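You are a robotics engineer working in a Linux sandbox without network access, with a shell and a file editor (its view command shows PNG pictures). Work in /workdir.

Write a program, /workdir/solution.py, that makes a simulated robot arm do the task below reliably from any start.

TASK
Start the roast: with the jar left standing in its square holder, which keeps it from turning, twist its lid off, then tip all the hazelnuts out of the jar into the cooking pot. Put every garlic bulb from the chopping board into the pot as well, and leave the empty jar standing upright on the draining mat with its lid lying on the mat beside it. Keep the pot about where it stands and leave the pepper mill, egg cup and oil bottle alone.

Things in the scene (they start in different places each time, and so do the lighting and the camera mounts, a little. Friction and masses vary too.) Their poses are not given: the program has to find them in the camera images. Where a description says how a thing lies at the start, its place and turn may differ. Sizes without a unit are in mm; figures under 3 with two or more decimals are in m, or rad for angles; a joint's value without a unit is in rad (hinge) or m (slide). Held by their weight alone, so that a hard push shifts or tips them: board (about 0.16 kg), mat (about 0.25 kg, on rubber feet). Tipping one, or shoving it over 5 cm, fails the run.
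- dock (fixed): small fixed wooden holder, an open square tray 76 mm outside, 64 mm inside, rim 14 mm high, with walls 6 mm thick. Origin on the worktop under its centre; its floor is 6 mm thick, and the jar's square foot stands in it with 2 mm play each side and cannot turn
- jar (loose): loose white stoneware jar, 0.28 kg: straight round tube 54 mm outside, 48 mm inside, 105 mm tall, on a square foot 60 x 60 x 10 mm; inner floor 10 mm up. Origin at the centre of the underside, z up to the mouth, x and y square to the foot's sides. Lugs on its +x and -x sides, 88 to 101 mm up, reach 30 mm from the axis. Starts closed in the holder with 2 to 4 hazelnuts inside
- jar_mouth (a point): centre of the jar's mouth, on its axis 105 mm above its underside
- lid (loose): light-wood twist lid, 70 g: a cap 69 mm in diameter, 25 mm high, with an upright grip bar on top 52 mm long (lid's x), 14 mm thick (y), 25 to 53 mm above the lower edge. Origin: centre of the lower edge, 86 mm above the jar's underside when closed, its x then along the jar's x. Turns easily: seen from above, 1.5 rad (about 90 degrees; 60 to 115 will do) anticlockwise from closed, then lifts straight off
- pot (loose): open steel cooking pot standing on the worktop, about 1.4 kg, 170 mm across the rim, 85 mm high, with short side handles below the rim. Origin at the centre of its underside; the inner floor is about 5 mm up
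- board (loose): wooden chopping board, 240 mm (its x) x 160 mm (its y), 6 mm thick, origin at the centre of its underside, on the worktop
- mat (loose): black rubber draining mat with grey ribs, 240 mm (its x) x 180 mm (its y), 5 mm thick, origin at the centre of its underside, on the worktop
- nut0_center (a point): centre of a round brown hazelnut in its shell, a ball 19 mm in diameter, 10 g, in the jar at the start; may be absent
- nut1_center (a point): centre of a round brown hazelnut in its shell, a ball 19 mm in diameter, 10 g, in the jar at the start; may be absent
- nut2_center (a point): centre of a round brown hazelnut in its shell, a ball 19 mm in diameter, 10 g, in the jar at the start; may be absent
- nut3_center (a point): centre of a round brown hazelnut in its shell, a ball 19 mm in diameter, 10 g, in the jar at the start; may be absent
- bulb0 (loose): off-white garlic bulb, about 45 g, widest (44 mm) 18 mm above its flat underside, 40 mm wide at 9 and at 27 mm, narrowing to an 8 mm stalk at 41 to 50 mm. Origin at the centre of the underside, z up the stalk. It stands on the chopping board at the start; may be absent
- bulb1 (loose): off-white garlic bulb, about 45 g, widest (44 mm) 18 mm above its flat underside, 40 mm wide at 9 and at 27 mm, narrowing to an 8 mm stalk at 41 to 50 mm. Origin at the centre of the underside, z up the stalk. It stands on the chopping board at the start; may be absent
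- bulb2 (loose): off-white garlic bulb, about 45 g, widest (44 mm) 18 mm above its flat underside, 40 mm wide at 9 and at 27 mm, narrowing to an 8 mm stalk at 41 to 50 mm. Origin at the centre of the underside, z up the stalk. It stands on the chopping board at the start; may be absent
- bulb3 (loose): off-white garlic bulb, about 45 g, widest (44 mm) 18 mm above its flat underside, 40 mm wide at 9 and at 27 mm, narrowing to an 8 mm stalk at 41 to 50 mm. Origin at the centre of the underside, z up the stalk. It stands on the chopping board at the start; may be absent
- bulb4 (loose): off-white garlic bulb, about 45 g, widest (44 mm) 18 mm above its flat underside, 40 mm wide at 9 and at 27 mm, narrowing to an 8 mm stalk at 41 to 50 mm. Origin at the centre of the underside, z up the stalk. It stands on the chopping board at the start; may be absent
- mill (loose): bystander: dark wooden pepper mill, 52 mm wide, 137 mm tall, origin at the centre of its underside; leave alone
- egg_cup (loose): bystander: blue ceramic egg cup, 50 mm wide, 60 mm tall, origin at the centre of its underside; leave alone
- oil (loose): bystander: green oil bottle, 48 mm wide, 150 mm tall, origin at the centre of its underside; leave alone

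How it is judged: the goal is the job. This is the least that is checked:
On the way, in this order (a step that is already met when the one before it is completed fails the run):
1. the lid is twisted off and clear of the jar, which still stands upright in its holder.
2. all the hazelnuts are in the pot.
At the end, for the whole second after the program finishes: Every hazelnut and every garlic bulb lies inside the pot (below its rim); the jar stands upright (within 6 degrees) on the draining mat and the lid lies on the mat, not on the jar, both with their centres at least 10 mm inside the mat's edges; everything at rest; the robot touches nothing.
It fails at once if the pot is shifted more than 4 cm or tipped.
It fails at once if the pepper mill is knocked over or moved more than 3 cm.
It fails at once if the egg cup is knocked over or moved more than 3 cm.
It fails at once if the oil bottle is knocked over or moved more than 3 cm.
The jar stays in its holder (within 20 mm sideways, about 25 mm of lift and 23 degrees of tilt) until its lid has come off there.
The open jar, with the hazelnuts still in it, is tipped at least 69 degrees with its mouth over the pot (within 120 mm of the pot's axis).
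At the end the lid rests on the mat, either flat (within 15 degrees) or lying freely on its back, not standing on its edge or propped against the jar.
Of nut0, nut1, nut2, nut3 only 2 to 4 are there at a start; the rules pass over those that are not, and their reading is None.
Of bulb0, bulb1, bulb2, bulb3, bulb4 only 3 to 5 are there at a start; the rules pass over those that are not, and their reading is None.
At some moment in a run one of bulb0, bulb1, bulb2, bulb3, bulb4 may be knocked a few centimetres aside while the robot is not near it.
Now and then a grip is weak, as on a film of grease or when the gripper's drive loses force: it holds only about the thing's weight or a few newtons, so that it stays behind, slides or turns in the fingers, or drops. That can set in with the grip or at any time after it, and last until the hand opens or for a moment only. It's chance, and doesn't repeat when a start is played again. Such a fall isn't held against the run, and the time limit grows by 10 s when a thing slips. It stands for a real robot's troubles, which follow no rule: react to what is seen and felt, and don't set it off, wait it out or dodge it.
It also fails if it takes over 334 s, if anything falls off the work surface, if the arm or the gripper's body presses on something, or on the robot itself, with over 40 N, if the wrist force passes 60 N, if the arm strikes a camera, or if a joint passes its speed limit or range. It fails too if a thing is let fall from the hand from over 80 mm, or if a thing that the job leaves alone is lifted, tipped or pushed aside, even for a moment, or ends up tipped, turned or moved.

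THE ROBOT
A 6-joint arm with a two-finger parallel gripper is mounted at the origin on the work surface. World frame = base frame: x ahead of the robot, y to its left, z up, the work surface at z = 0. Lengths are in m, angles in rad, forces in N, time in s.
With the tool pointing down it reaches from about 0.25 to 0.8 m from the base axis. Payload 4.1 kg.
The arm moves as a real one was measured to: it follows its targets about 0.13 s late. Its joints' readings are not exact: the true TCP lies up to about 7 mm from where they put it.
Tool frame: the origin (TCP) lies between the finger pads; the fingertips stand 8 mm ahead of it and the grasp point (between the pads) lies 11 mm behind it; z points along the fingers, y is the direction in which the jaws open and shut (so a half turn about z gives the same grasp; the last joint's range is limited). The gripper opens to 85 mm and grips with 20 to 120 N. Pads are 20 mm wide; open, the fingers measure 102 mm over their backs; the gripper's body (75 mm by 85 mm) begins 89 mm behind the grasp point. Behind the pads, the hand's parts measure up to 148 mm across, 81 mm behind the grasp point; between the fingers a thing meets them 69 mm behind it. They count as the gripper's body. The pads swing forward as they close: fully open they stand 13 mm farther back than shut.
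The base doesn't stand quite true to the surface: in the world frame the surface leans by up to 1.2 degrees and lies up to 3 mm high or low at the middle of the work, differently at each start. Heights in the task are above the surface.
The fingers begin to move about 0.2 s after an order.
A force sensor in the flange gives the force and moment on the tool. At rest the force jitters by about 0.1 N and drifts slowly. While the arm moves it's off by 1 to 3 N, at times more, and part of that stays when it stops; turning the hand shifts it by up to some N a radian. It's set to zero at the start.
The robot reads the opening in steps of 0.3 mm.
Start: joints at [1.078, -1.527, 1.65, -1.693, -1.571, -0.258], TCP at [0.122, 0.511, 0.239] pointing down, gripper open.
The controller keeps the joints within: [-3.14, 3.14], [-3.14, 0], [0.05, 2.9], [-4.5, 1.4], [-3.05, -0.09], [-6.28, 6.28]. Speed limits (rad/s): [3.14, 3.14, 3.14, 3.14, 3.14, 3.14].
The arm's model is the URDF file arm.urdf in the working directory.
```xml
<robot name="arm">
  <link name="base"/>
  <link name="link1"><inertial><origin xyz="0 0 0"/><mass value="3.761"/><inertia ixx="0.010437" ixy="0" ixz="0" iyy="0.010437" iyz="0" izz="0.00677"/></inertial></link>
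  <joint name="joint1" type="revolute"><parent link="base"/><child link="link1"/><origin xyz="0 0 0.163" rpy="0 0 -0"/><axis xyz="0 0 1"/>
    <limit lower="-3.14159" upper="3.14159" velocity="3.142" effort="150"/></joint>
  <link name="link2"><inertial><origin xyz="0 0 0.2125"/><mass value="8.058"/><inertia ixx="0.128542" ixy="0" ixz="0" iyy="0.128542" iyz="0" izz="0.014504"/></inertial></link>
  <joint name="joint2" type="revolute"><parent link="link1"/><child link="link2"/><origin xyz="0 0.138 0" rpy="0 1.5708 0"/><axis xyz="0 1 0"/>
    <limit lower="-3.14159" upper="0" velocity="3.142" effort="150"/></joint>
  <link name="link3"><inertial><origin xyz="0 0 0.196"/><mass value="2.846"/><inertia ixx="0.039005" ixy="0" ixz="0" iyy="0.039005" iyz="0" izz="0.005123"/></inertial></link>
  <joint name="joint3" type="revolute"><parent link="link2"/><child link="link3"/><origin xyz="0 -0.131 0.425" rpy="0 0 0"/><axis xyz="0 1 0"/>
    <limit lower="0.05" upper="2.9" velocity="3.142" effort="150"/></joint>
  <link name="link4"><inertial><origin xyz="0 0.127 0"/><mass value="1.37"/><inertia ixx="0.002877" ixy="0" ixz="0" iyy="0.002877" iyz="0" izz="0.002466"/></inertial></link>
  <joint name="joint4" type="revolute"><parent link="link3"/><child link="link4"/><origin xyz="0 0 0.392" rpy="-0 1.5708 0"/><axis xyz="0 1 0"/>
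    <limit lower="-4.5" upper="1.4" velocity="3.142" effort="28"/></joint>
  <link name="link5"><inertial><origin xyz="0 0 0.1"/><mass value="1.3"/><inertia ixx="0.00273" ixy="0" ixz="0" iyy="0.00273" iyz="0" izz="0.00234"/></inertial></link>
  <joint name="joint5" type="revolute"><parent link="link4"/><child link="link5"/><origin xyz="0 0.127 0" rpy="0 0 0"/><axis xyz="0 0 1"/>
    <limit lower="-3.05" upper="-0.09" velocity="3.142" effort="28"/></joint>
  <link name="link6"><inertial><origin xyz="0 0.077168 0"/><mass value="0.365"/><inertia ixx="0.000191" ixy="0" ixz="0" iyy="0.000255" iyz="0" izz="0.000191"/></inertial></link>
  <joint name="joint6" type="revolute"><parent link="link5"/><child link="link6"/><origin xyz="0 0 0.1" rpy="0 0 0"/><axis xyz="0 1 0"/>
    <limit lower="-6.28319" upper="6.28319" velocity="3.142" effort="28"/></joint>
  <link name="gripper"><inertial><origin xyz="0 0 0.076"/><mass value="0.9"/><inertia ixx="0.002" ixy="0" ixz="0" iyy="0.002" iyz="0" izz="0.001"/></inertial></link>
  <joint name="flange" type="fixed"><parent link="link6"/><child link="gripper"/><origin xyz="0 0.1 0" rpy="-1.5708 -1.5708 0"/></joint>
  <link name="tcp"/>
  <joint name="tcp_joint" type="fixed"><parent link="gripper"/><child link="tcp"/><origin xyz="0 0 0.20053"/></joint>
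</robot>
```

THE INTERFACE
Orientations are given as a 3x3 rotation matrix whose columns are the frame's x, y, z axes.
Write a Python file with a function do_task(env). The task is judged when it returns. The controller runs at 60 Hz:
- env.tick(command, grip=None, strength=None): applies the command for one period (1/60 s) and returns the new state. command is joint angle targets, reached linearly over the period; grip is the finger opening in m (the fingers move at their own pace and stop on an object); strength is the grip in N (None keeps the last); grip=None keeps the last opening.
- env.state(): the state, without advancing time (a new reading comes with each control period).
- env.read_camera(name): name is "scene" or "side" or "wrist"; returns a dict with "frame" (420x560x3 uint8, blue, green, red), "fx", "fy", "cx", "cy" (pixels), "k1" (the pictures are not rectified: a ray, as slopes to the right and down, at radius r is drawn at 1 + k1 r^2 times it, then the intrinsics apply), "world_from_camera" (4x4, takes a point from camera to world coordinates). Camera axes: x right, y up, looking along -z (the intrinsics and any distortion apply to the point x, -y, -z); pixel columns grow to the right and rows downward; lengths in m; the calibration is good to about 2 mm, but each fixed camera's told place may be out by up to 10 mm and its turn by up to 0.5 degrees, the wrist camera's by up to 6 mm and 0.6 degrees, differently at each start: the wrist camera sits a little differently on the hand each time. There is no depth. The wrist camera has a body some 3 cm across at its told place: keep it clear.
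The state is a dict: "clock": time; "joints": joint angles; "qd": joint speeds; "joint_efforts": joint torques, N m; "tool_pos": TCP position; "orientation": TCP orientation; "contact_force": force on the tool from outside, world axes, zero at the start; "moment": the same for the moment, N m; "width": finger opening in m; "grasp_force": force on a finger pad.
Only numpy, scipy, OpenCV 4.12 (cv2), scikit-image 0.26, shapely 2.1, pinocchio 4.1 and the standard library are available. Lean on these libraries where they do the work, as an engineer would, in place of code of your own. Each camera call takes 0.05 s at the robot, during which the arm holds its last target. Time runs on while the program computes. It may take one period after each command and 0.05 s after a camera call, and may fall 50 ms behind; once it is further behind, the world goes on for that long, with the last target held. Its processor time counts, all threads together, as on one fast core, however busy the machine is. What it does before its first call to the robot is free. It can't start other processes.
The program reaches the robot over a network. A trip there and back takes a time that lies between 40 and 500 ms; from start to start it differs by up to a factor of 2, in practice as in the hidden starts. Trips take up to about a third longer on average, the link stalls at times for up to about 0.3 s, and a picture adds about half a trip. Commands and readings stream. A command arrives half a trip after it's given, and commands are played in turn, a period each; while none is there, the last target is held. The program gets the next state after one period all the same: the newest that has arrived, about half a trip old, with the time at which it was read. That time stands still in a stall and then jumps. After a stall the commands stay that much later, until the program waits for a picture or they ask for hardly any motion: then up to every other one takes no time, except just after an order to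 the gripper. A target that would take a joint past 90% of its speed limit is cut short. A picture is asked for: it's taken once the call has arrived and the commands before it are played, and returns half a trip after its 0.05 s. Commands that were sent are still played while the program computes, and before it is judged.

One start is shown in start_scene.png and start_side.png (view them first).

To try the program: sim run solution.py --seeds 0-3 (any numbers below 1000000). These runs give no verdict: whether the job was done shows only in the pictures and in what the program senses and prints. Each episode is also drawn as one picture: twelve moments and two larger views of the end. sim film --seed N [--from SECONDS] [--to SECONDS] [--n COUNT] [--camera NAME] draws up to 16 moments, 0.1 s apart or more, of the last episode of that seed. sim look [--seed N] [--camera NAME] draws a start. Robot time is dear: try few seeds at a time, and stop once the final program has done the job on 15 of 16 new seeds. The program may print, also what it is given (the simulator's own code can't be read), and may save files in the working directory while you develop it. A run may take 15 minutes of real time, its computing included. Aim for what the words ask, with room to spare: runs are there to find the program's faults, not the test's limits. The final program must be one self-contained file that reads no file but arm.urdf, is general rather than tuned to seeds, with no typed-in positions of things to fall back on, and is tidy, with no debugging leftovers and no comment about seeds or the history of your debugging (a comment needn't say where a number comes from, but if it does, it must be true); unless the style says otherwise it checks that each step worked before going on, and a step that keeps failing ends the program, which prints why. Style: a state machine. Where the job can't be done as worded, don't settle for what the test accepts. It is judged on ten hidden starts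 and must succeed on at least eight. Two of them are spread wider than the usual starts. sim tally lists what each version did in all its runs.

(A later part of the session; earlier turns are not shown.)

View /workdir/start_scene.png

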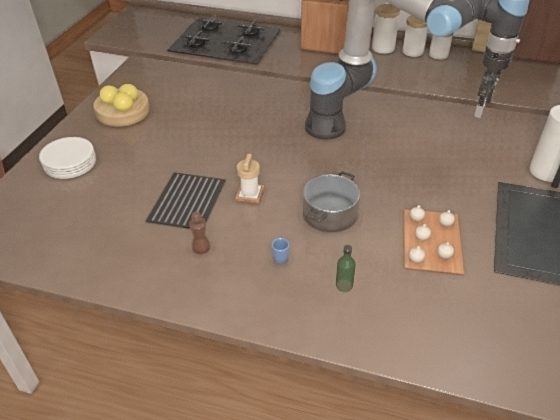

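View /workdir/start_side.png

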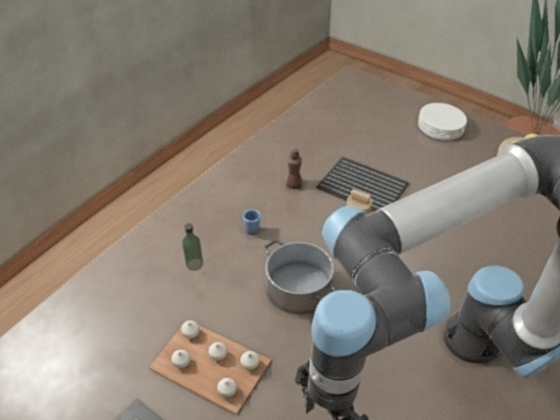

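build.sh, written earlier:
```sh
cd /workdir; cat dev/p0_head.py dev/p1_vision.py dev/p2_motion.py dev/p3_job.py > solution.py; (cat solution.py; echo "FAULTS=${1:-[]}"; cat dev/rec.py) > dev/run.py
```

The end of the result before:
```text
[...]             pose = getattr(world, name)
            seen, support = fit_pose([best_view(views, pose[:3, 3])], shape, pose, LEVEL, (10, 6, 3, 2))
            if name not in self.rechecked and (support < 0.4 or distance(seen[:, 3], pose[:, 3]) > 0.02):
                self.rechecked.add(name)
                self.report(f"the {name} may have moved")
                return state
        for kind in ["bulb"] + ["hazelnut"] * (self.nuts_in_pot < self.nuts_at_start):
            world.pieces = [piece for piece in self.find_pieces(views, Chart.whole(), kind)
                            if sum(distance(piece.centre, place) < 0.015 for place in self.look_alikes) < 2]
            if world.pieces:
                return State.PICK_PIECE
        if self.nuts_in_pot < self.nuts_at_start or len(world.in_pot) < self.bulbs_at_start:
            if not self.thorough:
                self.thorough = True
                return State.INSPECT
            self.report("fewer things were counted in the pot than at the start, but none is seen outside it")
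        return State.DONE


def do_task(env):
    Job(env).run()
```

```bash
cd /workdir; cat dev/build.sh; wc -l dev/p*.py; cat dev/p0_head.py dev/p2_motion.py
```

```bash
cd /workdir; head -c 29000 dev/p3_job.py
```

```bash
cd /workdir; tail -c +29001 dev/p3_job.py
```

```bash
cd /workdir; cat dev/p1_vision.py
```

```text
cd /workdir; cat dev/p0_head.py dev/p1_vision.py dev/p2_motion.py dev/p3_job.py > solution.py; (cat solution.py; echo "FAULTS=${1:-[]}"; cat dev/rec.py) > dev/run.py
  104 dev/p0_head.py
  553 dev/p1_vision.py
  293 dev/p2_motion.py
  759 dev/p3_job.py
    9 dev/probe0.py
   27 dev/probe1.py
 1745 total
"""Start the roast: open the jar, pour its hazelnuts into the pot, add the garlic, tidy up.

Layout: dimensions, vision (camera model, edge fitting, finders), motion (kinematics, clearance,
streaming) and, last, the state machine `Job`.

A *pose* is a 4x4 matrix. A *hand pose* is (x, y, z, yaw, tilt): the TCP, the heading of the tool's
x axis (the camera's side), and how far the fingers swing from straight down towards that heading.
The jaws therefore always close horizontally.
"""
import contextlib
import itertools
from collections import Counter, namedtuple
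from enum import Enum, auto
from functools import cached_property

import cv2
import numpy as np
import pinocchio as pin
from scipy.interpolate import CubicSpline
from scipy.optimize import least_squares
from scipy.spatial.distance import cdist
from scipy.spatial.transform import Rotation
from skimage.feature import peak_local_max

cv2.setNumThreads(1)

# ------------------------------------------------------------------------------------ dimensions

RATE = 60
UP = np.array([0.0, 0.0, 1.0])

REACH = 0.8
OPEN = 0.0855                # finger opening, fully open
PAD_LENGTH, PAD_HALF = 0.060, 0.010

POT_RADIUS, POT_HEIGHT, POT_FLOOR = 0.085, 0.085, 0.005
JAR_RADIUS, JAR_BORE, JAR_HEIGHT, JAR_FLOOR = 0.027, 0.024, 0.105, 0.010
DOCK_FLOOR = 0.006
LID_SEAT = 0.086             # lid's lower edge above the jar's underside
LID_RADIUS, CAP_HEIGHT, LID_HEIGHT, BAR_WIDTH = 0.0345, 0.025, 0.053, 0.014
MAT_HALF, MAT_TOP = (0.12, 0.09), 0.005
BOARD_HALF, BOARD_TOP = (0.12, 0.08), 0.006
BULB_RADIUS, BULB_WAIST = 0.022, 0.018
NUT_RADIUS = 0.0095


class StepFailed(Exception):
    """A step did not work; the text says why."""


class NoWay(StepFailed):
    """No move for a step is both within reach and clear."""


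def wrap(angle, period=2 * np.pi):
    return (angle + period / 2) % period - period / 2


def heading(yaw):
    return np.array([np.cos(yaw), np.sin(yaw), 0.0])


def bearing(vector):
    return np.arctan2(vector[1], vector[0])


def distance(a, b):
    """How far apart two points are, seen from above."""
    return np.hypot(a[0] - b[0], a[1] - b[1])


def make_pose(position, yaw=0.0, pitch=0.0):
    pose = np.eye(4)
    pose[:3, :3] = pin.rpy.rpyToMatrix(0.0, float(pitch), float(yaw))
    pose[:3, 3] = position
    return pose


def moved_by(pose, offset):
    return make_pose(offset) @ pose


def grid(*axes):
    return np.array(list(itertools.product(*axes)))


def tool_pose(hand):
    return make_pose(hand[:3], hand[3], -hand[4]) @ np.diag([1.0, -1.0, -1.0, 1.0])


def transform(pose, points):
    return np.asarray(points) @ pose[:3, :3].T + pose[:3, 3]


def lean(pose):
    """Angle between a pose's z axis and the vertical."""
    return np.arccos(np.clip(pose[2, 2], -1, 1))


def tip_reach(width):
    """Tool z of the fingertips: the pads swing forward on an arc as they close."""
    return 0.008 - 0.013 * (width / OPEN) ** 2.4


# ---------------------------------------------------------------------------------------- motion

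CREEP_OVERSHOOT = 0.0016     # how far a guarded move may run on before the arm reacts

Plan = namedtuple("Plan", "times hands joints")

# Something to keep clear of: an upright tube about (x, y); `inner` is 0 for a solid one.
Obstacle = namedtuple("Obstacle", "x y inner outer top")


def shifted(hand, offset):
    return np.concatenate([hand[:3] + offset, hand[3:]])


def backed_off(hand, length):
    return shifted(hand, -length * tool_pose(hand)[:3, 2])


def at_radius(hand, radius):
    return np.concatenate([radius * heading(bearing(hand))[:2], hand[2:]])


def with_yaw_near(hand, yaw):
    return np.array([*hand[:3], yaw + wrap(hand[3] - yaw), hand[4]])


def windings(start, goal):
    """`goal` with the yaws, whole turns apart, that leave the last joint room to work; nearest first."""
    turn = wrap(goal[3] - bearing(goal))
    turns = [t for t in (turn - 2 * np.pi, turn, turn + 2 * np.pi) if -4.4 < t < 3.8]
    return [np.array([*goal[:3], bearing(goal) + t, goal[4]])
            for t in sorted(turns, key=lambda t: abs(t - start[3] + bearing(start)))]


def hand_at(point, depth, yaw, tilt=0.0):
    """The hand pose that has `point` on the tool's axis at tool z = `depth`."""
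    return backed_off(np.array([*point, yaw, tilt]), depth)


class Kinematics:
    """Paths for the arm and the room they leave."""

    # Spheres (joint, centre, radius) that cover the arm. The first three are the wrist's.
    LINKS = np.array([(6, 0, 0.06, 0, 0.045), (5, 0, 0, 0.1, 0.05), (5, 0, -0.02, 0.1, 0.05),
                      (5, 0, 0, 0.04, 0.045), (4, 0, 0.127, -0.01, 0.05), (4, 0, 0.06, 0, 0.045)]
                     + [(3, 0, 0, z, 0.045) for z in np.linspace(0.1, 0.392, 6)] + [(3, 0, 0, 0, 0.06)]
                     + [(2, 0, 0, z, 0.06) for z in np.linspace(0, 0.425, 7)]
                     + [(1, 0, 0, z, 0.075) for z in (0.0, -0.06, -0.12)])

    def __init__(self):
        self.model = pin.buildModelFromUrdf("arm.urdf")
        self.data = self.model.createData()
        self.tcp = self.model.getFrameId("tcp")
        self.low = self.model.lowerPositionLimit + 0.15
        self.high = self.model.upperPositionLimit - 0.15
        self.link_of = self.LINKS[:, 0].astype(int)

    def hand(self, joints):
        """The hand pose for joint angles. Its yaw counts the last joint's full turns."""
        pin.framesForwardKinematics(self.model, self.data, joints)
        tool = self.data.oMf[self.tcp].homogeneous
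        wound = joints[0] - joints[5]
        yaw = wound + wrap(bearing(tool[:3, 1]) + np.pi / 2 - wound)
        return np.array([*tool[:3, 3], yaw, np.arctan2(tool[2, 0], -tool[2, 2])])

    def solve(self, hand, joints):
        """Joint angles near `joints` for a hand pose; None if it is out of reach."""
        goal = pin.SE3(tool_pose(hand))
        for _ in range(25):
            pin.framesForwardKinematics(self.model, self.data, joints)
            error = pin.log(self.data.oMf[self.tcp].actInv(goal)).vector
            if np.abs(error).max() < 2e-5:
                within = (joints > self.low).all() and (joints < self.high).all()
                return joints if within and joints[2] > 0.4 else None
            jacobian = pin.computeFrameJacobian(self.model, self.data, joints, self.tcp)
            step = np.linalg.solve(jacobian.T @ jacobian + 1e-6 * np.eye(6), jacobian.T @ error)
            joints = joints + step * min(1.0, 0.4 / np.abs(step).max())
        return None

    def postures(self, hands):
        """Joint angles, elbow up, for a series of hand poses; None if one is out of reach."""
        azimuth = bearing(hands[0]) - 0.3
        path = [np.array([azimuth, -1.5, 1.8, -1.87, -np.pi / 2, wrap(azimuth - hands[0][3])])]
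        for hand in hands:
            path.append(self.solve(hand, path[-1]))
            if path[-1] is None:
                return None
        return path[1:]

    def plan(self, hand, joints, goals, pace=1.0):
        """A smooth path through hand poses, swinging round the base; None if out of reach."""
        def polar(h):
            return np.array([np.hypot(h[0], h[1]), bearing(h), h[2], h[3] - bearing(h), h[4]])

        knots = [polar(h) for h in (hand, *goals)]
        legs = np.diff(knots, axis=0)
        lengths = np.maximum(np.linalg.norm(legs[:, :3] * (1, 0.55, 1), axis=1),
                             0.3 * np.linalg.norm(legs[:, 3:], axis=1))
        spans = np.maximum(np.sqrt(lengths / 0.3), lengths / 0.33) / pace + 0.02
        overlaps = 0.3 * np.minimum(spans[:-1], spans[1:])
        starts = np.concatenate([[0.0], np.cumsum(spans[:-1] - overlaps)])
        total = starts[-1] + spans[-1]
        times = np.linspace(0, total, 6 + int(total * pace * 20))
        s = np.clip((times[:, None] - starts) / spans, 0, 1)
        r, azimuth, z, turn, tilt = (knots[0] + (s ** 3 * (10 - 15 * s + 6 * s * s)) @ legs).T
        hands = np.column_stack([r * np.cos(azimuth), r * np.sin(azimuth), z, turn + azimuth, tilt])
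        path = [joints]
        for h in hands[1:]:
            path.append(self.solve(h, path[-1]))
            if path[-1] is None:
                return None
        path = np.array(path)
        fastest = np.abs(np.diff(path, axis=0)).max() / times[1]
        return Plan(times * max(1.0, fastest / 2.0), hands, path)

    @staticmethod
    def gripper_spheres(width, lens):
        """Spheres (x, y, z, radius) in the tool frame that cover the gripper and its camera."""
        tip, half = tip_reach(width), width / 2
        spheres = [(*lens, 0.025)] + [(0, 0, z, 0.045) for z in (-0.13, -0.165, -0.2)]
        for side in (-1, 1):
            spheres += [(x, side * (half + 0.004), tip - back, 0.005)
                        for x in (-0.006, 0.006) for back in (0.005, 0.02, 0.035, 0.05)]
            spheres += [(0, side * (half + 0.009), tip - 0.055, 0.011),
                        (0, side * (half + 0.010), tip - 0.078, 0.018),
                        (0, side * (0.03 + 0.3 * width), -0.095, 0.02), (0, side * 0.042, -0.125, 0.025)]
        return np.array(spheres)

    def sweep(self, path, carried):
        """World centres (step, sphere, xyz) and radii of the tool's spheres, then of the arm's."""
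        centres = []
        for joints in path:
            pin.framesForwardKinematics(self.model, self.data, joints)
            frames = np.array([frame.homogeneous for frame in self.data.oMi])[self.link_of]
            links = np.einsum("nij,nj->ni", frames[:, :3, :3], self.LINKS[:, 1:4]) + frames[:, :3, 3]
            centres.append(np.vstack([transform(self.data.oMf[self.tcp].homogeneous, carried[:, :3]), links]))
        return np.array(centres), np.concatenate([carried[:, 3], self.LINKS[:, 4]])

    def self_clearance(self, centres, radii):
        """Least gap between the tool and the arm, and between the wrist and the upper arm or base."""
        link = np.concatenate([np.full(len(radii) - len(self.link_of), 7), self.link_of])
        apart = link[:, None] - self.link_of >= 3
        touch = radii[:, None] + self.LINKS[:, 4]
        return min((cdist(step, step[link < 7]) - touch)[apart].min() for step in centres)


def obstacle_clearance(centres, radii, obstacles):
    """Per step, the least gap between a set of spheres and the obstacles."""
    x, y, inner, outer, top = np.array(obstacles).T
    radial = np.hypot(centres[..., :1] - x, centres[..., 1:2] - y)
    beside = np.maximum(radial - outer, np.where(inner > 0, inner - radial, -1))
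    above = centres[..., 2:] - top
    gap = np.where((beside > 0) & (above > 0), np.hypot(beside, above), np.maximum(beside, above))
    return (gap - radii[:, None]).min((1, 2))


class Robot:
    """Streams plans to the arm, works the gripper and takes pictures, allowing for the link's delay."""

    def __init__(self, env, kinematics):
        self.env, self.kinematics = env, kinematics
        self.state = env.state()
        self.joints = np.array(self.state["joints"])
        self.stop_joints = self.joints       # where the arm was when its last plan ended or was cut short
        self.hand = kinematics.hand(self.joints)
        self.opening, self.strength = OPEN, 40.0
        self.picture_times = []
        self.worktop = None
        tool = np.eye(4)
        tool[:3, :3], tool[:3, 3] = self.state["orientation"], self.state["tool_pos"]
        self.told_mount = self.mount = np.linalg.inv(tool) @ View(self.shot("wrist")).pose

    @property
    def width(self):
        return self.state["width"]

    @property
    def grip_is_weak(self):
        return self.state["grasp_force"] < 0.4 * self.strength

    @property
    def tool(self):
        return tool_pose(self.hand)

    @property
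    def reaction_time(self):
        """From an event at the robot to the arm's answer: a trip and the arm's own lag."""
        return np.median(self.picture_times) + 0.1

    def tick(self, joints=None, **gripper):
        if joints is not None:
            self.joints = joints
        self.state = self.env.tick(self.joints, **gripper)
        return self.state

    def wait(self, seconds):
        for _ in range(int(seconds * RATE)):
            self.tick()

    def settle(self):
        """Wait until the readings show the arm at rest on its target."""
        for _ in range(3 * RATE):
            state = self.tick()
            if np.abs(state["joints"] - self.joints).max() < 1.5e-3 and np.abs(state["qd"]).max() < 0.015:
                return

    def wrench(self):
        """Force and moment on the tool, averaged over a few readings."""
        states = [self.tick() for _ in range(6)]
        return np.mean([np.concatenate([s["contact_force"], s["moment"]]) for s in states], axis=0)

    def follow(self, plan, stop=None):
        """Play a plan, braking early once `stop(state)` holds. Returns whether it ran to its end."""
        spline = CubicSpline(plan.times, plan.joints, bc_type="clamped")
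        t, rate, stopped = 0.0, 1.0, False
        while t < plan.times[-1] and rate > 0:
            t = min(t + rate / RATE, plan.times[-1])
            state = self.tick(spline(t))
            if not stopped:
                stopped, self.stop_joints = bool(stop and stop(state)), state["joints"]
            rate -= 0.1 * stopped
        self.hand = self.kinematics.hand(self.joints)
        self.settle()
        return not (stopped or (stop and stop(self.state)))

    def creep(self, offset, force):
        """Move slowly by `offset` until something pushes back with `force`. Returns whether it did."""
        start = self.joints
        goal = self.kinematics.solve(shifted(self.hand, offset), start)
        if goal is None:
            raise StepFailed("the way down is out of reach")
        length = np.linalg.norm(offset)
        steps = int(length / CREEP_OVERSHOOT * self.reaction_time * RATE) + 1
        rest = self.wrench()[:3]
        touched, step, stale = False, 0, 0
        while step < steps + self.reaction_time * RATE:
            step += stale < 4       # stand still while the link stalls
            clock = self.state["clock"]
            state = self.tick(start + (goal - start) * min(1.0, step / steps))
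            stale = stale + 1 if state["clock"] == clock else 0
            if (rest - state["contact_force"]) @ offset / length > force:
                touched = True
                for joints in np.linspace(self.joints, state["joints"], 6):
                    self.tick(joints)
                break
        self.hand = self.kinematics.hand(self.joints)
        self.settle()
        return touched

    def grip(self, opening, strength=None):
        """Order an opening and wait until the fingers have come to rest. Returns their width."""
        before = last = self.width
        self.opening, self.strength = opening, strength or self.strength
        since = self.tick(grip=opening, strength=self.strength)["clock"]
        for _ in range(4 * RATE):
            state = self.tick()
            if abs(self.width - last) > 5e-4:
                last, since = self.width, state["clock"]
            moved = abs(self.width - before) > 0.002
            if abs(self.width - opening) < 0.001 or (moved and state["clock"] - since > 0.25):
                break
        return self.width

    def preshape(self, opening):
        """Order an opening without waiting for it."""
        self.opening = opening
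        self.tick(grip=opening)

    def shot(self, camera):
        before = self.tick()["clock"]
        shot = self.env.read_camera(camera)
        self.picture_times.append(max(0.1, self.tick()["clock"] - before))
        return shot

    def calibrated(self, shot):
        """A wrist picture as a view with the true mount and the gripper masked."""
        view = View(shot)
        tool = view.pose @ np.linalg.inv(self.told_mount)
        view.pose = tool @ self.mount
        view.hide_hand(tool, self.width, holding=self.opening == 0)
        view.worktop = self.worktop
        return view

    def look(self):
        return self.calibrated(self.shot("wrist"))

    def look_at_hand(self):
        """A wrist view whose world is the tool frame."""
        view = self.look()
        view.pose = self.mount
        return view
```

```text
# ------------------------------------------------------------------------------------------- job

ROOM = 0.02                  # gap kept to other things on the way, where the ends of a move allow it
EASY_RADIUS = 0.53           # from the base, where the hand can take any heading
CARRY_PACE = 0.65            # share of the usual speed, so that a thing that slips is not thrown
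MAX_TILT = np.radians(72)

SURVEY_BEARINGS = np.radians([56, 28, 0, -28, -56])

TWIST = 1.53
JAR_GRIP_HEIGHT = 0.062      # below the lugs and above the jar's centre of mass
JAR_GRIP_DEPTH = -0.019      # tool z at which the jar's axis crosses the pads
JAR_SLANT = np.radians(50)   # between the fingers and the jar's axis: leaves the mouth free to pour
POUR_PITCH = np.radians(115)

BYSTANDERS = {"pepper mill": (is_brown, 0.026, 0.137), "egg cup": (is_blue, 0.025, 0.06),
              "oil bottle": (is_green, 0.024, 0.15)}

# Per kind of piece: its shape, its colour and the height of its centre.
PIECES = {"bulb": (BULB, is_white, BULB_WAIST), "hazelnut": (NUT, is_nut, NUT_RADIUS)}

# What the hand holds: its pose in the tool frame, and the finger opening when it was gripped.
Load = namedtuple("Load", "name shape pose width")

# A garlic bulb or a hazelnut that has yet to go into the pot.
Piece = namedtuple("Piece", "name shape centre")

# A way to do a step: a cost and the hand poses it passes through.
Option = namedtuple("Option", "cost hands")


def yaws(count):
    return np.arange(count) * 2 * np.pi / count


def slant(load):
    """The pitch of a load's axis, towards the hand's heading, when the fingers point straight down."""
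    return np.arctan2(load.pose[0, 2], -load.pose[2, 2])


class World:
    """What is known about the things on the worktop."""

    def __init__(self):
        self.mat = self.board = self.pot = self.dock = self.jar = self.lid = None
        self.bystanders = []
        self.pieces = []
        self.in_pot = []         # centres of the bulbs in the pot
        self.plane = np.zeros(3)

    def level(self):
        """Fit the worktop's plane to the things that stand on it."""
        feet = np.array([pose[:3, 3] for pose in (self.mat, self.board, self.pot, self.dock)])
        rows = np.column_stack([feet[:, :2] - feet[:, :2].mean(0), np.ones(4)])
        slope_x, slope_y, height = np.linalg.solve(rows.T @ rows + np.diag([0.02, 0.02, 0]), rows.T @ feet[:, 2])
        self.plane = np.array([slope_x, slope_y, height - feet[:, :2].mean(0) @ (slope_x, slope_y)])

    def ground(self, points):
        return points[..., :2] @ self.plane[:2] + self.plane[2]

    @staticmethod
    def inset(slab, half, point):
        """How far inside the edges of the mat or the board a point lies."""
        return np.min(half - np.abs((point[:2] - slab[:2, 3]) @ slab[:2, :2]))

    def surface(self, point):
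        """Height of what a thing at this place rests on."""
        for slab, half, top in ((self.mat, MAT_HALF, MAT_TOP), (self.board, BOARD_HALF, BOARD_TOP)):
            if self.inset(slab, half, point) > 0:
                return slab[2, 3] + top + (point[:2] - slab[:2, 3]) @ self.plane[:2]
        if distance(point, self.pot[:, 3]) < POT_RADIUS:
            return self.pot[2, 3] + POT_FLOOR
        return self.ground(point)

    def rests_on_mat(self, pose):
        return (self.inset(self.mat, MAT_HALF, pose[:3, 3]) > 0.025
                and pose[2, 3] < self.surface(pose[:3, 3]) + (0.012 if lean(pose) < 0.3 else 0.07))

    def jar_done(self):
        return lean(self.jar) < 0.15 and self.rests_on_mat(self.jar)

    def lid_done(self):
        return not 0.2 < lean(self.lid) < 2.1 and self.rests_on_mat(self.lid)

    def lid_seated(self):
        offset = self.lid[:3, 3] - transform(self.dock, (DOCK_FLOOR + LID_SEAT) * UP)
        return lean(self.lid) < 0.1 and np.linalg.norm(offset) < 0.008

    def forget(self, piece):
        self.pieces = [other for other in self.pieces if other is not piece]

    def obstacles(self, but=None):
        """Everything that stands up from the worktop, `but` for the jar, the lid or a piece."""
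        x, y, z = self.pot[:3, 3]
        found = [Obstacle(x, y, POT_RADIUS - 0.006, POT_RADIUS + 0.002, z + POT_HEIGHT),
                 Obstacle(*self.dock[:2, 3], 0, 0.05, self.dock[2, 3] + 0.014), *self.bystanders]
        found += [Obstacle(*p[:2], 0, 0.02, p[2])
                  for p in transform(self.pot, grid((-0.105, 0.105), (-0.014, 0.014), [0.078]))]
        for name, pose, discs in (("jar", self.jar, [(0.005, 0.04, 0.005), (0.05, 0.03, 0), (0.105, 0.03, 0)]),
                                  ("lid", self.lid, [(CAP_HEIGHT, LID_RADIUS, 0), (LID_HEIGHT, 0.026, 0)])):
            if but != name:
                for height, radius, extra in discs:
                    x, y, z = transform(pose, height * UP)
                    found.append(Obstacle(x, y, 0, radius, z + extra + radius * np.sin(lean(pose))))
        balls = [(piece.centre, piece.shape.radius) for piece in self.pieces if piece is not but]
        for (x, y, z), radius in balls + [(centre, BULB_RADIUS) for centre in self.in_pot]:
            found += [Obstacle(x, y, 0, radius, z + 0.8 * radius), Obstacle(x, y, 0, 0.008, z + 1.5 * radius)]
        return found


class State(Enum):
    SURVEY = auto()
    FIND_LID = auto()
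    GRIP_LID = auto()
    TWIST_LID = auto()
    LIFT_LID = auto()
    PLACE_LID = auto()
    FIND_JAR = auto()
    GRIP_JAR = auto()
    POUR = auto()
    PLACE_JAR = auto()
    CHECK_POT = auto()
    PICK_PIECE = auto()
    PUT_IN_POT = auto()
    INSPECT = auto()
    DONE = auto()


class Job:
    """The state machine. Each state is the method of its name: it acts, checks the outcome and
    returns the next state, or raises StepFailed."""

    MAX_FAILURES = 5
    MAX_VISITS = 30

    # Where a failed state leads: (with an empty hand, with something still held).
    FALLBACK = {
        State.SURVEY: (State.SURVEY,) * 2,
        **dict.fromkeys([State.FIND_LID, State.GRIP_LID, State.TWIST_LID, State.LIFT_LID, State.PLACE_LID],
                        (State.FIND_LID, State.PLACE_LID)),
        **dict.fromkeys([State.FIND_JAR, State.GRIP_JAR, State.POUR, State.PLACE_JAR],
                        (State.FIND_JAR, State.PLACE_JAR)),
        **dict.fromkeys([State.CHECK_POT, State.PICK_PIECE, State.PUT_IN_POT],
                        (State.CHECK_POT, State.PUT_IN_POT)),
        State.INSPECT: (State.INSPECT,) * 2,
    }

    def __init__(self, env):
        self.kinematics = Kinematics()
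        self.robot = Robot(env, self.kinematics)
        self.world = World()
        self.load = None
        self.closed_yaw = None       # of the lid's bar; None until the lid is first touched
        self.twist_left = TWIST
        self.nuts_at_start = None
        self.nuts_in_jar = 0
        self.nuts_in_pot = 0
        self.bulbs_at_start = 0
        self.thorough = False        # whether sweeps also cover the strip near the robot's base
        self.rechecked = set()       # things that the inspection doubted and a closer look has settled
        self.look_alikes = []        # places where a supposed piece turned out to be none

    def run(self):
        state, visits, failures = State.SURVEY, Counter(), Counter()
        while state is not State.DONE:
            visits[state] += 1
            if visits[state] > self.MAX_VISITS:
                return self.report(f"giving up: {state.name} comes round again and again")
            try:
                following = getattr(self, state.name.lower())()
                failures[state], state = 0, following
            except StepFailed as why:
                failures[state] += 1
                self.report(f"{state.name} failed: {why}")
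                if failures[state] >= self.MAX_FAILURES:
                    return self.report(f"giving up: {state.name} keeps failing")
                if self.load is None:
                    self.withdraw()
                state = self.FALLBACK[state][self.load is not None]
        self.robot.wait(0.5)
        return self.report("done")

    def report(self, text):
        print(f"[{self.robot.state['clock']:5.1f} s] {text}")

    # ---- moving

    def gaps(self, path, width, but=None):
        """Along a path of joint angles: the gaps to things and to the worktop at each step, and
        the least gap within the robot itself."""
        carried = self.kinematics.gripper_spheres(width, self.robot.mount[:3, 3])
        centres, radii = self.kinematics.sweep(path, carried)
        within = self.kinematics.self_clearance(centres[::3], radii)
        centres, radii = centres[:, :-3], radii[:-3]        # the base stands on the worktop
        if self.load:
            skin = np.array([transform(tool_pose(self.kinematics.hand(joints)) @ self.load.pose,
                                       self.load.shape.skin) for joints in path])
            centres, radii = np.hstack([centres, skin]), np.concatenate([radii, np.zeros(skin.shape[1])])
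            but = self.load.name
        floor = centres[..., 2] - self.world.ground(centres) - radii - np.where(radii > 0.012, 0.015, 0)
        return obstacle_clearance(centres, radii, self.world.obstacles(but)), floor.min(1), within

    def route(self, goal, pace):
        """The lowest clear way to a hand pose: up, across and down. None if there is none."""
        start = self.robot.hand
        rises = (0, 0.02, 0.04, 0.07, 0.1, 0.14, 0.2, 0.28)
        for detour, goal, rise in itertools.product((False, True), windings(start, goal), rises):
            z = max(start[2], goal[2]) + rise
            up, over = (shifted(end, (z - end[2]) * UP) for end in (start, goal))
            across = [at_radius(up, EASY_RADIUS), at_radius(over, EASY_RADIUS)] * detour
            plan = self.kinematics.plan(start, self.robot.joints, [up, *across, over, goal], pace)
            if plan is None:
                continue
            things, floor, within = self.gaps(plan.joints, self.robot.width)
            # A gap may be small at either end, but it has to grow on the way from there.
            gone, left = (np.linalg.norm(plan.hands[:, :2] - end[:2], axis=1) for end in (start, goal))
            needs = [np.minimum(ROOM, np.minimum(gap[0] + 0.1 * gone, gap[-1] + 0.1 * left)) - 0.003
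                     for gap in (things, floor)]
            if within > 0.01 and (things > needs[0]).all() and (floor > needs[1]).all():
                return plan
        return None

    def lost_load(self, state):
        return self.load is not None and state["width"] < 0.003

    def execute(self, plan, force=35.0):
        """Play a plan, watching for a dropped load and for anything in the way."""
        rest = self.robot.state["contact_force"].copy()
        finished = self.robot.follow(
            plan, lambda state: self.lost_load(state) or np.linalg.norm(state["contact_force"] - rest) > force)
        self.require_load()
        if not finished:
            raise StepFailed("the hand met something in its way")

    def require_load(self):
        """If the load is gone, note where to look for it and fail the step."""
        if self.lost_load(self.robot.state):
            load, self.load = self.load, None
            if load.name in ("jar", "lid"):
                point = (tool_pose(self.kinematics.hand(self.robot.stop_joints)) @ load.pose)[:3, 3]
                point[2] = self.world.surface(point)
                if load.name == "lid" and distance(point, self.world.jar[:, 3]) < 0.06:
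                    point = transform(self.world.jar, LID_SEAT * UP)
                setattr(self.world, load.name, make_pose(point))
            raise StepFailed(f"the {load.name} slipped out of the hand")

    def move(self, *goals, pace=1.0, force=35.0):
        """Move through hand poses that are already known to be clear."""
        self.move_exactly([with_yaw_near(goal, self.robot.hand[3]) for goal in goals], pace, force)

    def move_exactly(self, goals, pace=1.0, force=35.0):
        """Like `move`, but the yaws' whole turns count."""
        plan = self.kinematics.plan(self.robot.hand, self.robot.joints, goals, pace)
        if plan is None:
            raise StepFailed("a move is out of reach")
        self.execute(plan, force)

    def begin(self, options, width, what, but=None):
        """Go to the start of the best option that is reachable and clear; returns its hand poses."""
        ranked, now = [], self.robot.hand
        for cost, hands in options:
            path = self.kinematics.postures(hands)
            if path is None:
                continue
            things, floor, within = self.gaps(path, width, but)
            gap = min(things.min(), within - 0.01)
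            if gap > 0 and floor.min() > 0:
                turn = windings(now, hands[0])[0][3] - bearing(hands[0]) - now[3] + bearing(now)
                unseen = max(abs(bearing(backed_off(hand, 0.3))) for hand in hands) - SURVEY_BEARINGS.max()
                stretch = max(abs(joints[2] - 1.65) for joints in path) - 0.85      # of the elbow
                cost += 4 * (1 - min(gap / 0.035, 1)) ** 2 + 0.12 * abs(turn) + 4 * max(unseen, 0) + 3 * max(stretch, 0)
                ranked.append((cost, hands))
        for _, hands in sorted(ranked, key=lambda item: item[0])[:12]:
            plan = self.route(hands[0], CARRY_PACE if self.load else 1.0)
            if plan is not None:
                self.execute(plan)
                return hands
        raise NoWay(f"there is no clear way to {what}")

    def withdraw(self):
        """Open an empty hand and back it away."""
        self.robot.grip(max(self.robot.opening, 0.06))
        if self.robot.hand[2] < 0.2:
            plan = self.kinematics.plan(self.robot.hand, self.robot.joints, [backed_off(self.robot.hand, 0.07)], 0.7)
            if plan is not None:
                self.robot.follow(plan)

    # ---- seeing

    def look_down(self, point, height, offset=0.0):
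        """A view from `height` straight above a point, or from `offset` to its side."""
        eye = point + height * UP + offset * heading(bearing(point) + np.pi / 2)
        options = []
        for turn, tilt in itertools.product(yaws(8), (0.12, 0.3)):
            yaw = bearing(point) + turn
            lens = transform(tool_pose([0, 0, 0, yaw, tilt]), self.robot.mount[:3, 3])
            options.append(Option(tilt + 0.03 * abs(wrap(turn)), [np.array([*(eye - lens), yaw, tilt])]))
        self.robot.preshape(OPEN)
        self.begin(options, OPEN, "a viewpoint")
        return self.robot.look()

    def sweep(self):
        """Wrist pictures from high above the whole work area."""
        self.robot.preshape(OPEN)
        bearings = SURVEY_BEARINGS * np.copysign(1, bearing(self.robot.hand))
        hands = [np.array([*(0.41 * heading(b) + 0.43 * UP), b, 0.34]) for b in bearings]
        if self.thorough:
            hands += [np.array([*(0.35 * heading(b) + 0.4 * UP), b, 0.0]) for b in bearings[::-1]]
        shots = []
        for hand in hands:
            now = self.robot.hand
            rise = [at_radius(shifted(now, (0.3 - now[2]) * UP), EASY_RADIUS)] * int(now[2] < 0.3)
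            self.move_exactly(rise + [hand])
            shots.append(self.robot.shot("wrist"))
        return shots

    def measure(self, name, shape, guess):
        """Refine a large thing's pose from straight above it."""
        pose, support = fit_pose([self.look_down(guess[:3, 3], 0.42)], shape, guess, LEVEL, (16, 10, 6, 3, 2))
        if support < 0.5:
            raise StepFailed(f"the {name} is not where it seemed to be")
        return make_pose(pose[:3, 3], bearing(pose[:3, 0]))

    def see_upright_lid(self, views, guess):
        """The lid's pose if it lies flat near `guess`, else None."""
        point = guess[:3, 3]
        fits = find_round(views, Chart.around(point, 0.07), CAP, LID_RADIUS, is_lid, point[2], CAP_HEIGHT, 1)
        if not fits:
            return None
        pose, support = fit_pose(views, CAP, fits[0][0], LEVEL, (4, 3, 2))
        if support < 0.6 or lean(pose) > 0.06 or abs(pose[2, 3] - point[2]) > 0.014:
            return None
        return make_pose(pose[:3, 3], bar_yaw(views, pose))

    def see_upright_jar(self, view, guess):
        """The jar's pose if it stands near `guess`, else None."""
        shifts = grid(*[np.arange(-0.04, 0.041, 0.002)] * 2, [0.0])
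        turned = [guess @ make_pose(np.zeros(3), yaw) for yaw in np.arange(0.2, np.pi, 0.2)]
        for poses, shape in itertools.product(([guess], turned), (JAR, JAR_OUTSIDE)):
            fits = search_pose([view], shape, poses, shifts, [0.003, 0.003, 0.002, 0.003, 0.003, 0.05], 4)
            pose, support = max(fits, key=lambda fit: fit[1])
            if support > 0.6 and abs(pose[2, 3] - guess[2, 3]) < 0.012:
                return make_pose(pose[:3, 3], bearing(pose[:3, 0]))
        return None

    def search(self, name, shape, colour, near):
        """Find the jar or the lid in whatever pose it came to rest, first round a given place."""
        def places():
            yield near
            views, chart = [self.robot.calibrated(shot) for shot in self.sweep()], Chart.whole()
            for xy in chart.discs(chart.draw(views, colour, [0.03]), 0.034, 0.25, 5):
                if 0.2 < np.hypot(*xy) < REACH:
                    yield np.array([*xy, self.world.surface(xy)])
            yield self.world.pot[:3, 3]

        for place in places():
            place = np.array([*place[:2], self.world.ground(place)])
            views = [self.look_down(place, 0.44, offset) for offset in (-0.07, 0.07)]
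            bases = [place[2] + 0.003]
            if name == "lid" and distance(place, self.world.jar[:, 3]) < 0.1:
                bases.append(self.world.jar[2, 3] + 0.092)
            pose = find_fallen(views, shape, colour, place, bases)
            if pose is not None:
                self.report(f"found the {name}, leaning {np.degrees(lean(pose)):.0f} degrees")
                return pose
        self.thorough = True
        raise StepFailed(f"the {name} is nowhere to be seen")

    def find_pieces(self, views, chart, kind):
        """The bulbs, or the hazelnuts, that lie outside the pot."""
        world = self.world
        shape, colour, waist = PIECES[kind]
        for view in views:
            for solid, pose in ((POT_BODY, world.pot), (JAR, world.jar), (LID, world.lid)):
                view.hide(view.silhouette(solid, pose))
        taken = [(o.x, o.y) for o in world.bystanders] + [world.jar[:2, 3]]
        base = world.ground(chart.xy.mean((0, 1))) + BOARD_TOP / 2 + waist
        pieces = []
        for pose, support in find_round(views, chart, shape, shape.radius, colour, base, 0.0, 12):
            centre = pose[:3, 3]
            # Slide the sighting along its ray to the height at which the piece rests there.
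            ray = centre - best_view(views, centre).eye
            centre = centre + ray * (world.surface(centre) + waist - centre[2]) / ray[2]
            if support > 0.5 and cdist([centre[:2]], taken).min() > 0.035:
                pieces.append(Piece(kind, shape, centre))
        return pieces

    def refresh_pieces(self, view, place, kind):
        """Replace what was remembered round a place by what is seen there now, and return that."""
        seen = self.find_pieces([view], Chart.around(place, 0.16), kind)
        unseen = [old for old in self.world.pieces if distance(old.centre, place) > 0.13 or view.elbow_room(old.centre) < 45]
        self.world.pieces = seen + [old for old in unseen if all(distance(old.centre, new.centre) > 0.025 for new in seen)]
        return seen

    def load_has_moved(self):
        """Measure the pose of the jar or the lid in the hand; returns whether it has slipped there."""
        load, view = self.load, self.robot.look_at_hand()
        self.require_load()
        pose = find_in_hand(view, load.shape, load.pose)
        moves = transform(pose, load.shape.skin) - transform(load.pose, load.shape.skin)
        self.load = load._replace(pose=pose)
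        return np.linalg.norm(moves, axis=1).max() > 0.008

    # ---- handling

    def grasp(self, name, shape, pose, hand, strength, widths):
        """Move in, close the fingers and check that they hold something of the right size."""
        self.move(hand, pace=0.5, force=12.0)
        width = self.robot.grip(0.0, strength)
        if not widths[0] < width < widths[1]:
            raise StepFailed(f"the fingers closed to {width * 1000:.0f} mm, which is not the {name}")
        if self.robot.grip_is_weak:
            raise StepFailed(f"the fingers hardly press on the {name}")
        # The pads square the thing up: its axis comes to lie midway between them.
        pose = np.linalg.inv(self.robot.tool) @ pose
        middle = transform(pose, shape.skin.mean(0))
        squared = np.eye(4)
        squared[:3, :3] = Rotation.align_vectors(pose[:3, 2] * (1, 0, 1), pose[:3, 2])[0].as_matrix()
        self.load = Load(name, shape, make_pose(middle * (1, 0, 1)) @ squared @ moved_by(pose, -middle), width)

    def release(self, opening=OPEN):
        """Open the fingers and note where the load now is."""
        load, self.load = self.load, None
        if load.name in ("jar", "lid"):
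            setattr(self.world, load.name, self.robot.tool @ load.pose)
        held = self.robot.width
        if self.robot.grip(opening) < held + 0.004:
            raise StepFailed("the fingers did not open")

    def hand_for(self, spot, yaw, tilt):
        """The hand pose that has the load's middle over `spot` and its lowest point level with it."""
        skin = transform(tool_pose([0, 0, 0, yaw, tilt]) @ self.load.pose, self.load.shape.skin)
        return np.array([*(spot - [*skin[:, :2].mean(0), skin[:, 2].min()]), yaw, tilt])

    def set_down(self, spots, pitches):
        """Put the load on one of the (cost, x, y) `spots` of the mat, at one of the (cost, pitch) `pitches`."""
        for _ in range(4):
            options = []
            for (spot_cost, *xy), (pitch_cost, pitch) in itertools.product(spots, pitches):
                spot, tilt = transform(self.world.mat, [*xy, 0.0]), wrap(slant(self.load) - pitch)
                spot[2] = self.world.surface(spot) + 0.006
                for yaw in (self.robot.hand[3] + yaws(12)) if abs(tilt) < MAX_TILT else ():
                    hand = self.hand_for(spot, yaw, tilt)
                    # A thing on its side is next gripped from its top end, so that should not point away.
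                    outwards = np.sin(pitch) * np.cos(yaw - bearing(spot))
                    options.append(Option(spot_cost + pitch_cost + 3 * abs(outwards + 0.3),
                                          [shifted(hand, 0.03 * UP), hand, backed_off(hand, 0.075)]))
            hand = self.begin(options, OPEN, "a place on the mat")[1]
            if not self.load_has_moved():
                break
            self.report(f"the {self.load.name} has shifted in the fingers")
        self.move(hand, pace=0.6, force=10.0)
        touched = self.robot.creep(-0.016 * UP, 5.0)
        self.require_load()
        if not touched:
            self.report(f"the {self.load.name} was not felt to touch the mat")
        self.release()
        self.move(backed_off(self.robot.hand, 0.06), pace=0.7)

    def hover_over(self, piece):
        """Stand off a piece where the fingers have most room. Returns the grasp and its opening."""
        size, height = 2 * piece.shape.radius, PIECES[piece.name][2]
        options = []
        for yaw, tilt in itertools.product(self.robot.hand[3] + yaws(24), (0.0, 0.3, 0.6)):
            hand = hand_at(piece.centre, tip_reach(size) - 0.6 * height + 0.01 * tilt, yaw, tilt)
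            options.append(Option(4 * tilt, [backed_off(hand, back) for back in (0.085, 0.05, 0.025, 0.0)]))
        for opening in (size + 0.028, size + 0.012):     # the wider also clears the stalk of a bulb on its side
            with contextlib.suppress(NoWay):
                return self.begin(options, opening, f"a {piece.name}", but=piece)[-1], opening
        self.world.forget(piece)                         # the others first; the inspection finds it again
        raise NoWay(f"there is no room for the fingers round a {piece.name}")

    def pouring_hands(self, yaw):
        """Hand poses that tip the jar towards `yaw` above the pot, high enough for it to swing upright."""
        hands = []
        for pitch, height in ((0.0, 0.08), (0.8, 0.08), (1.4, 0.072), (POUR_PITCH, 0.058)):
            tilt = slant(self.load) - pitch
            grip = self.world.pot[:3, 3] - 0.04 * heading(yaw) + (POT_HEIGHT + height) * UP
            hands.append(hand_at(grip, JAR_GRIP_DEPTH, yaw, tilt))
        return hands

    # ---- states

    def survey(self):
        robot, world = self.robot, self.world
        scene = View(robot.shot("scene"))
        scene.worktop = worktop_colour([scene])
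        shots = self.sweep()
        self.thorough = True         # for the next try, should this one fail
        robot.mount, support = calibrate_mount([View(shot) for shot in shots], robot.told_mount)
        if support < 0.5:
            raise StepFailed("the finger pads are not to be made out")
        robot.worktop = worktop_colour([robot.calibrated(shot) for shot in shots])
        views = [robot.calibrated(shot) for shot in shots]

        world.mat = find_slab(views, "mat", MAT, MAT_HALF, is_mat)
        world.board = find_slab(views, "board", BOARD, BOARD_HALF, is_board)
        pots = find_round(views, Chart.whole(), POT, POT_RADIUS, is_steel, 0.0, POT_HEIGHT)
        lids = find_round(views, Chart.whole(), CAP, LID_RADIUS, is_lid, DOCK_FLOOR + LID_SEAT, CAP_HEIGHT)
        if not pots or not lids:
            raise StepFailed("the pot or the jar is not to be seen")
        world.pot = best_yaw([best_view(views, pots[0][0][:3, 3])], POT_HANDLES, pots[0][0])
        self.seat_lid(lids[0][0])
        world.bystanders = []
        for name, (colour, radius, height) in BYSTANDERS.items():
            xy = find_column(views + [scene], colour, height)
            if xy is None:
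                self.report(f"the {name} is not to be seen within reach")
            else:
                world.bystanders.append(Obstacle(*xy, 0, radius + 0.008, world.ground(xy) + height + 0.005))
        world.pieces = self.find_pieces(views, Chart.around(world.board[:3, 3], 0.2, 0.003), "bulb")
        self.bulbs_at_start = len(world.pieces)

        slabs = {"mat": MAT, "board": BOARD, "pot": POT}
        for name in sorted(slabs, key=lambda name: bearing(getattr(world, name)[:3, 3])):
            setattr(world, name, self.measure(name, slabs[name], getattr(world, name)))
        world.level()
        self.thorough = False
        return State.FIND_LID

    def seat_lid(self, lid):
        """Place the jar and its holder under the closed lid."""
        self.world.lid = lid
        self.world.jar = moved_by(lid, -LID_SEAT * UP)
        self.world.dock = moved_by(lid, -(LID_SEAT + DOCK_FLOOR) * UP)
        self.world.level()

    def find_lid(self):
        world = self.world
        views = [self.look_down(world.lid[:3, 3], 0.3, 0.07)]
        lid = self.see_upright_lid(views, world.lid)
        if self.closed_yaw is None:
            if lid is None:
                raise StepFailed("the lid is not where it seemed to be")
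            self.seat_lid(best_yaw(views, LID_ON_DOCK, lid))
        else:
            world.lid = lid if lid is not None else self.search("lid", LID, is_lid, world.lid[:3, 3])
        if not world.lid_done():
            return State.GRIP_LID
        self.refresh_pieces(views[0], world.mat[:3, 3], "bulb")     # one may have rolled onto the mat
        return State.FIND_JAR

    def grip_lid(self):
        world, lid = self.world, self.world.lid
        if lean(lid) > 0.25:
            return self.grip_fallen_lid()
        closed_yaw = bearing(lid[:3, 0]) if self.closed_yaw is None else self.closed_yaw
        turned = wrap(bearing(lid[:3, 0]) - closed_yaw - 0.9, np.pi) + 0.9
        twist = self.twist_left = TWIST - turned if world.lid_seated() else 0.0

        def bar_hand(lid, yaw):
            return hand_at(transform(lid, (CAP_HEIGHT + 0.007) * UP), tip_reach(BAR_WIDTH), yaw)

        options = []
        for yaw in bearing(lid[:3, 0]) + yaws(2):
            hand = bar_hand(lid, yaw)
            winding = abs(wrap(yaw - bearing(hand)) + twist / 2)
            options.append(Option(0.1 * winding, [shifted(hand, 0.055 * UP), hand, hand + [0, 0, 0, twist, 0]]))
        hover = self.begin(options, 0.04, "the lid", but="lid")[0]
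        closer = self.see_upright_lid([self.robot.look()], lid)
        if closer is None or abs(wrap(bearing(closer[:3, 0]) - hover[3], np.pi)) > 0.25:
            raise StepFailed("the lid's bar does not lie between the fingers")
        self.closed_yaw = closed_yaw
        lid = world.lid = make_pose(closer[:3, 3], bearing(lid[:3, 0]))
        self.robot.preshape(0.0
```

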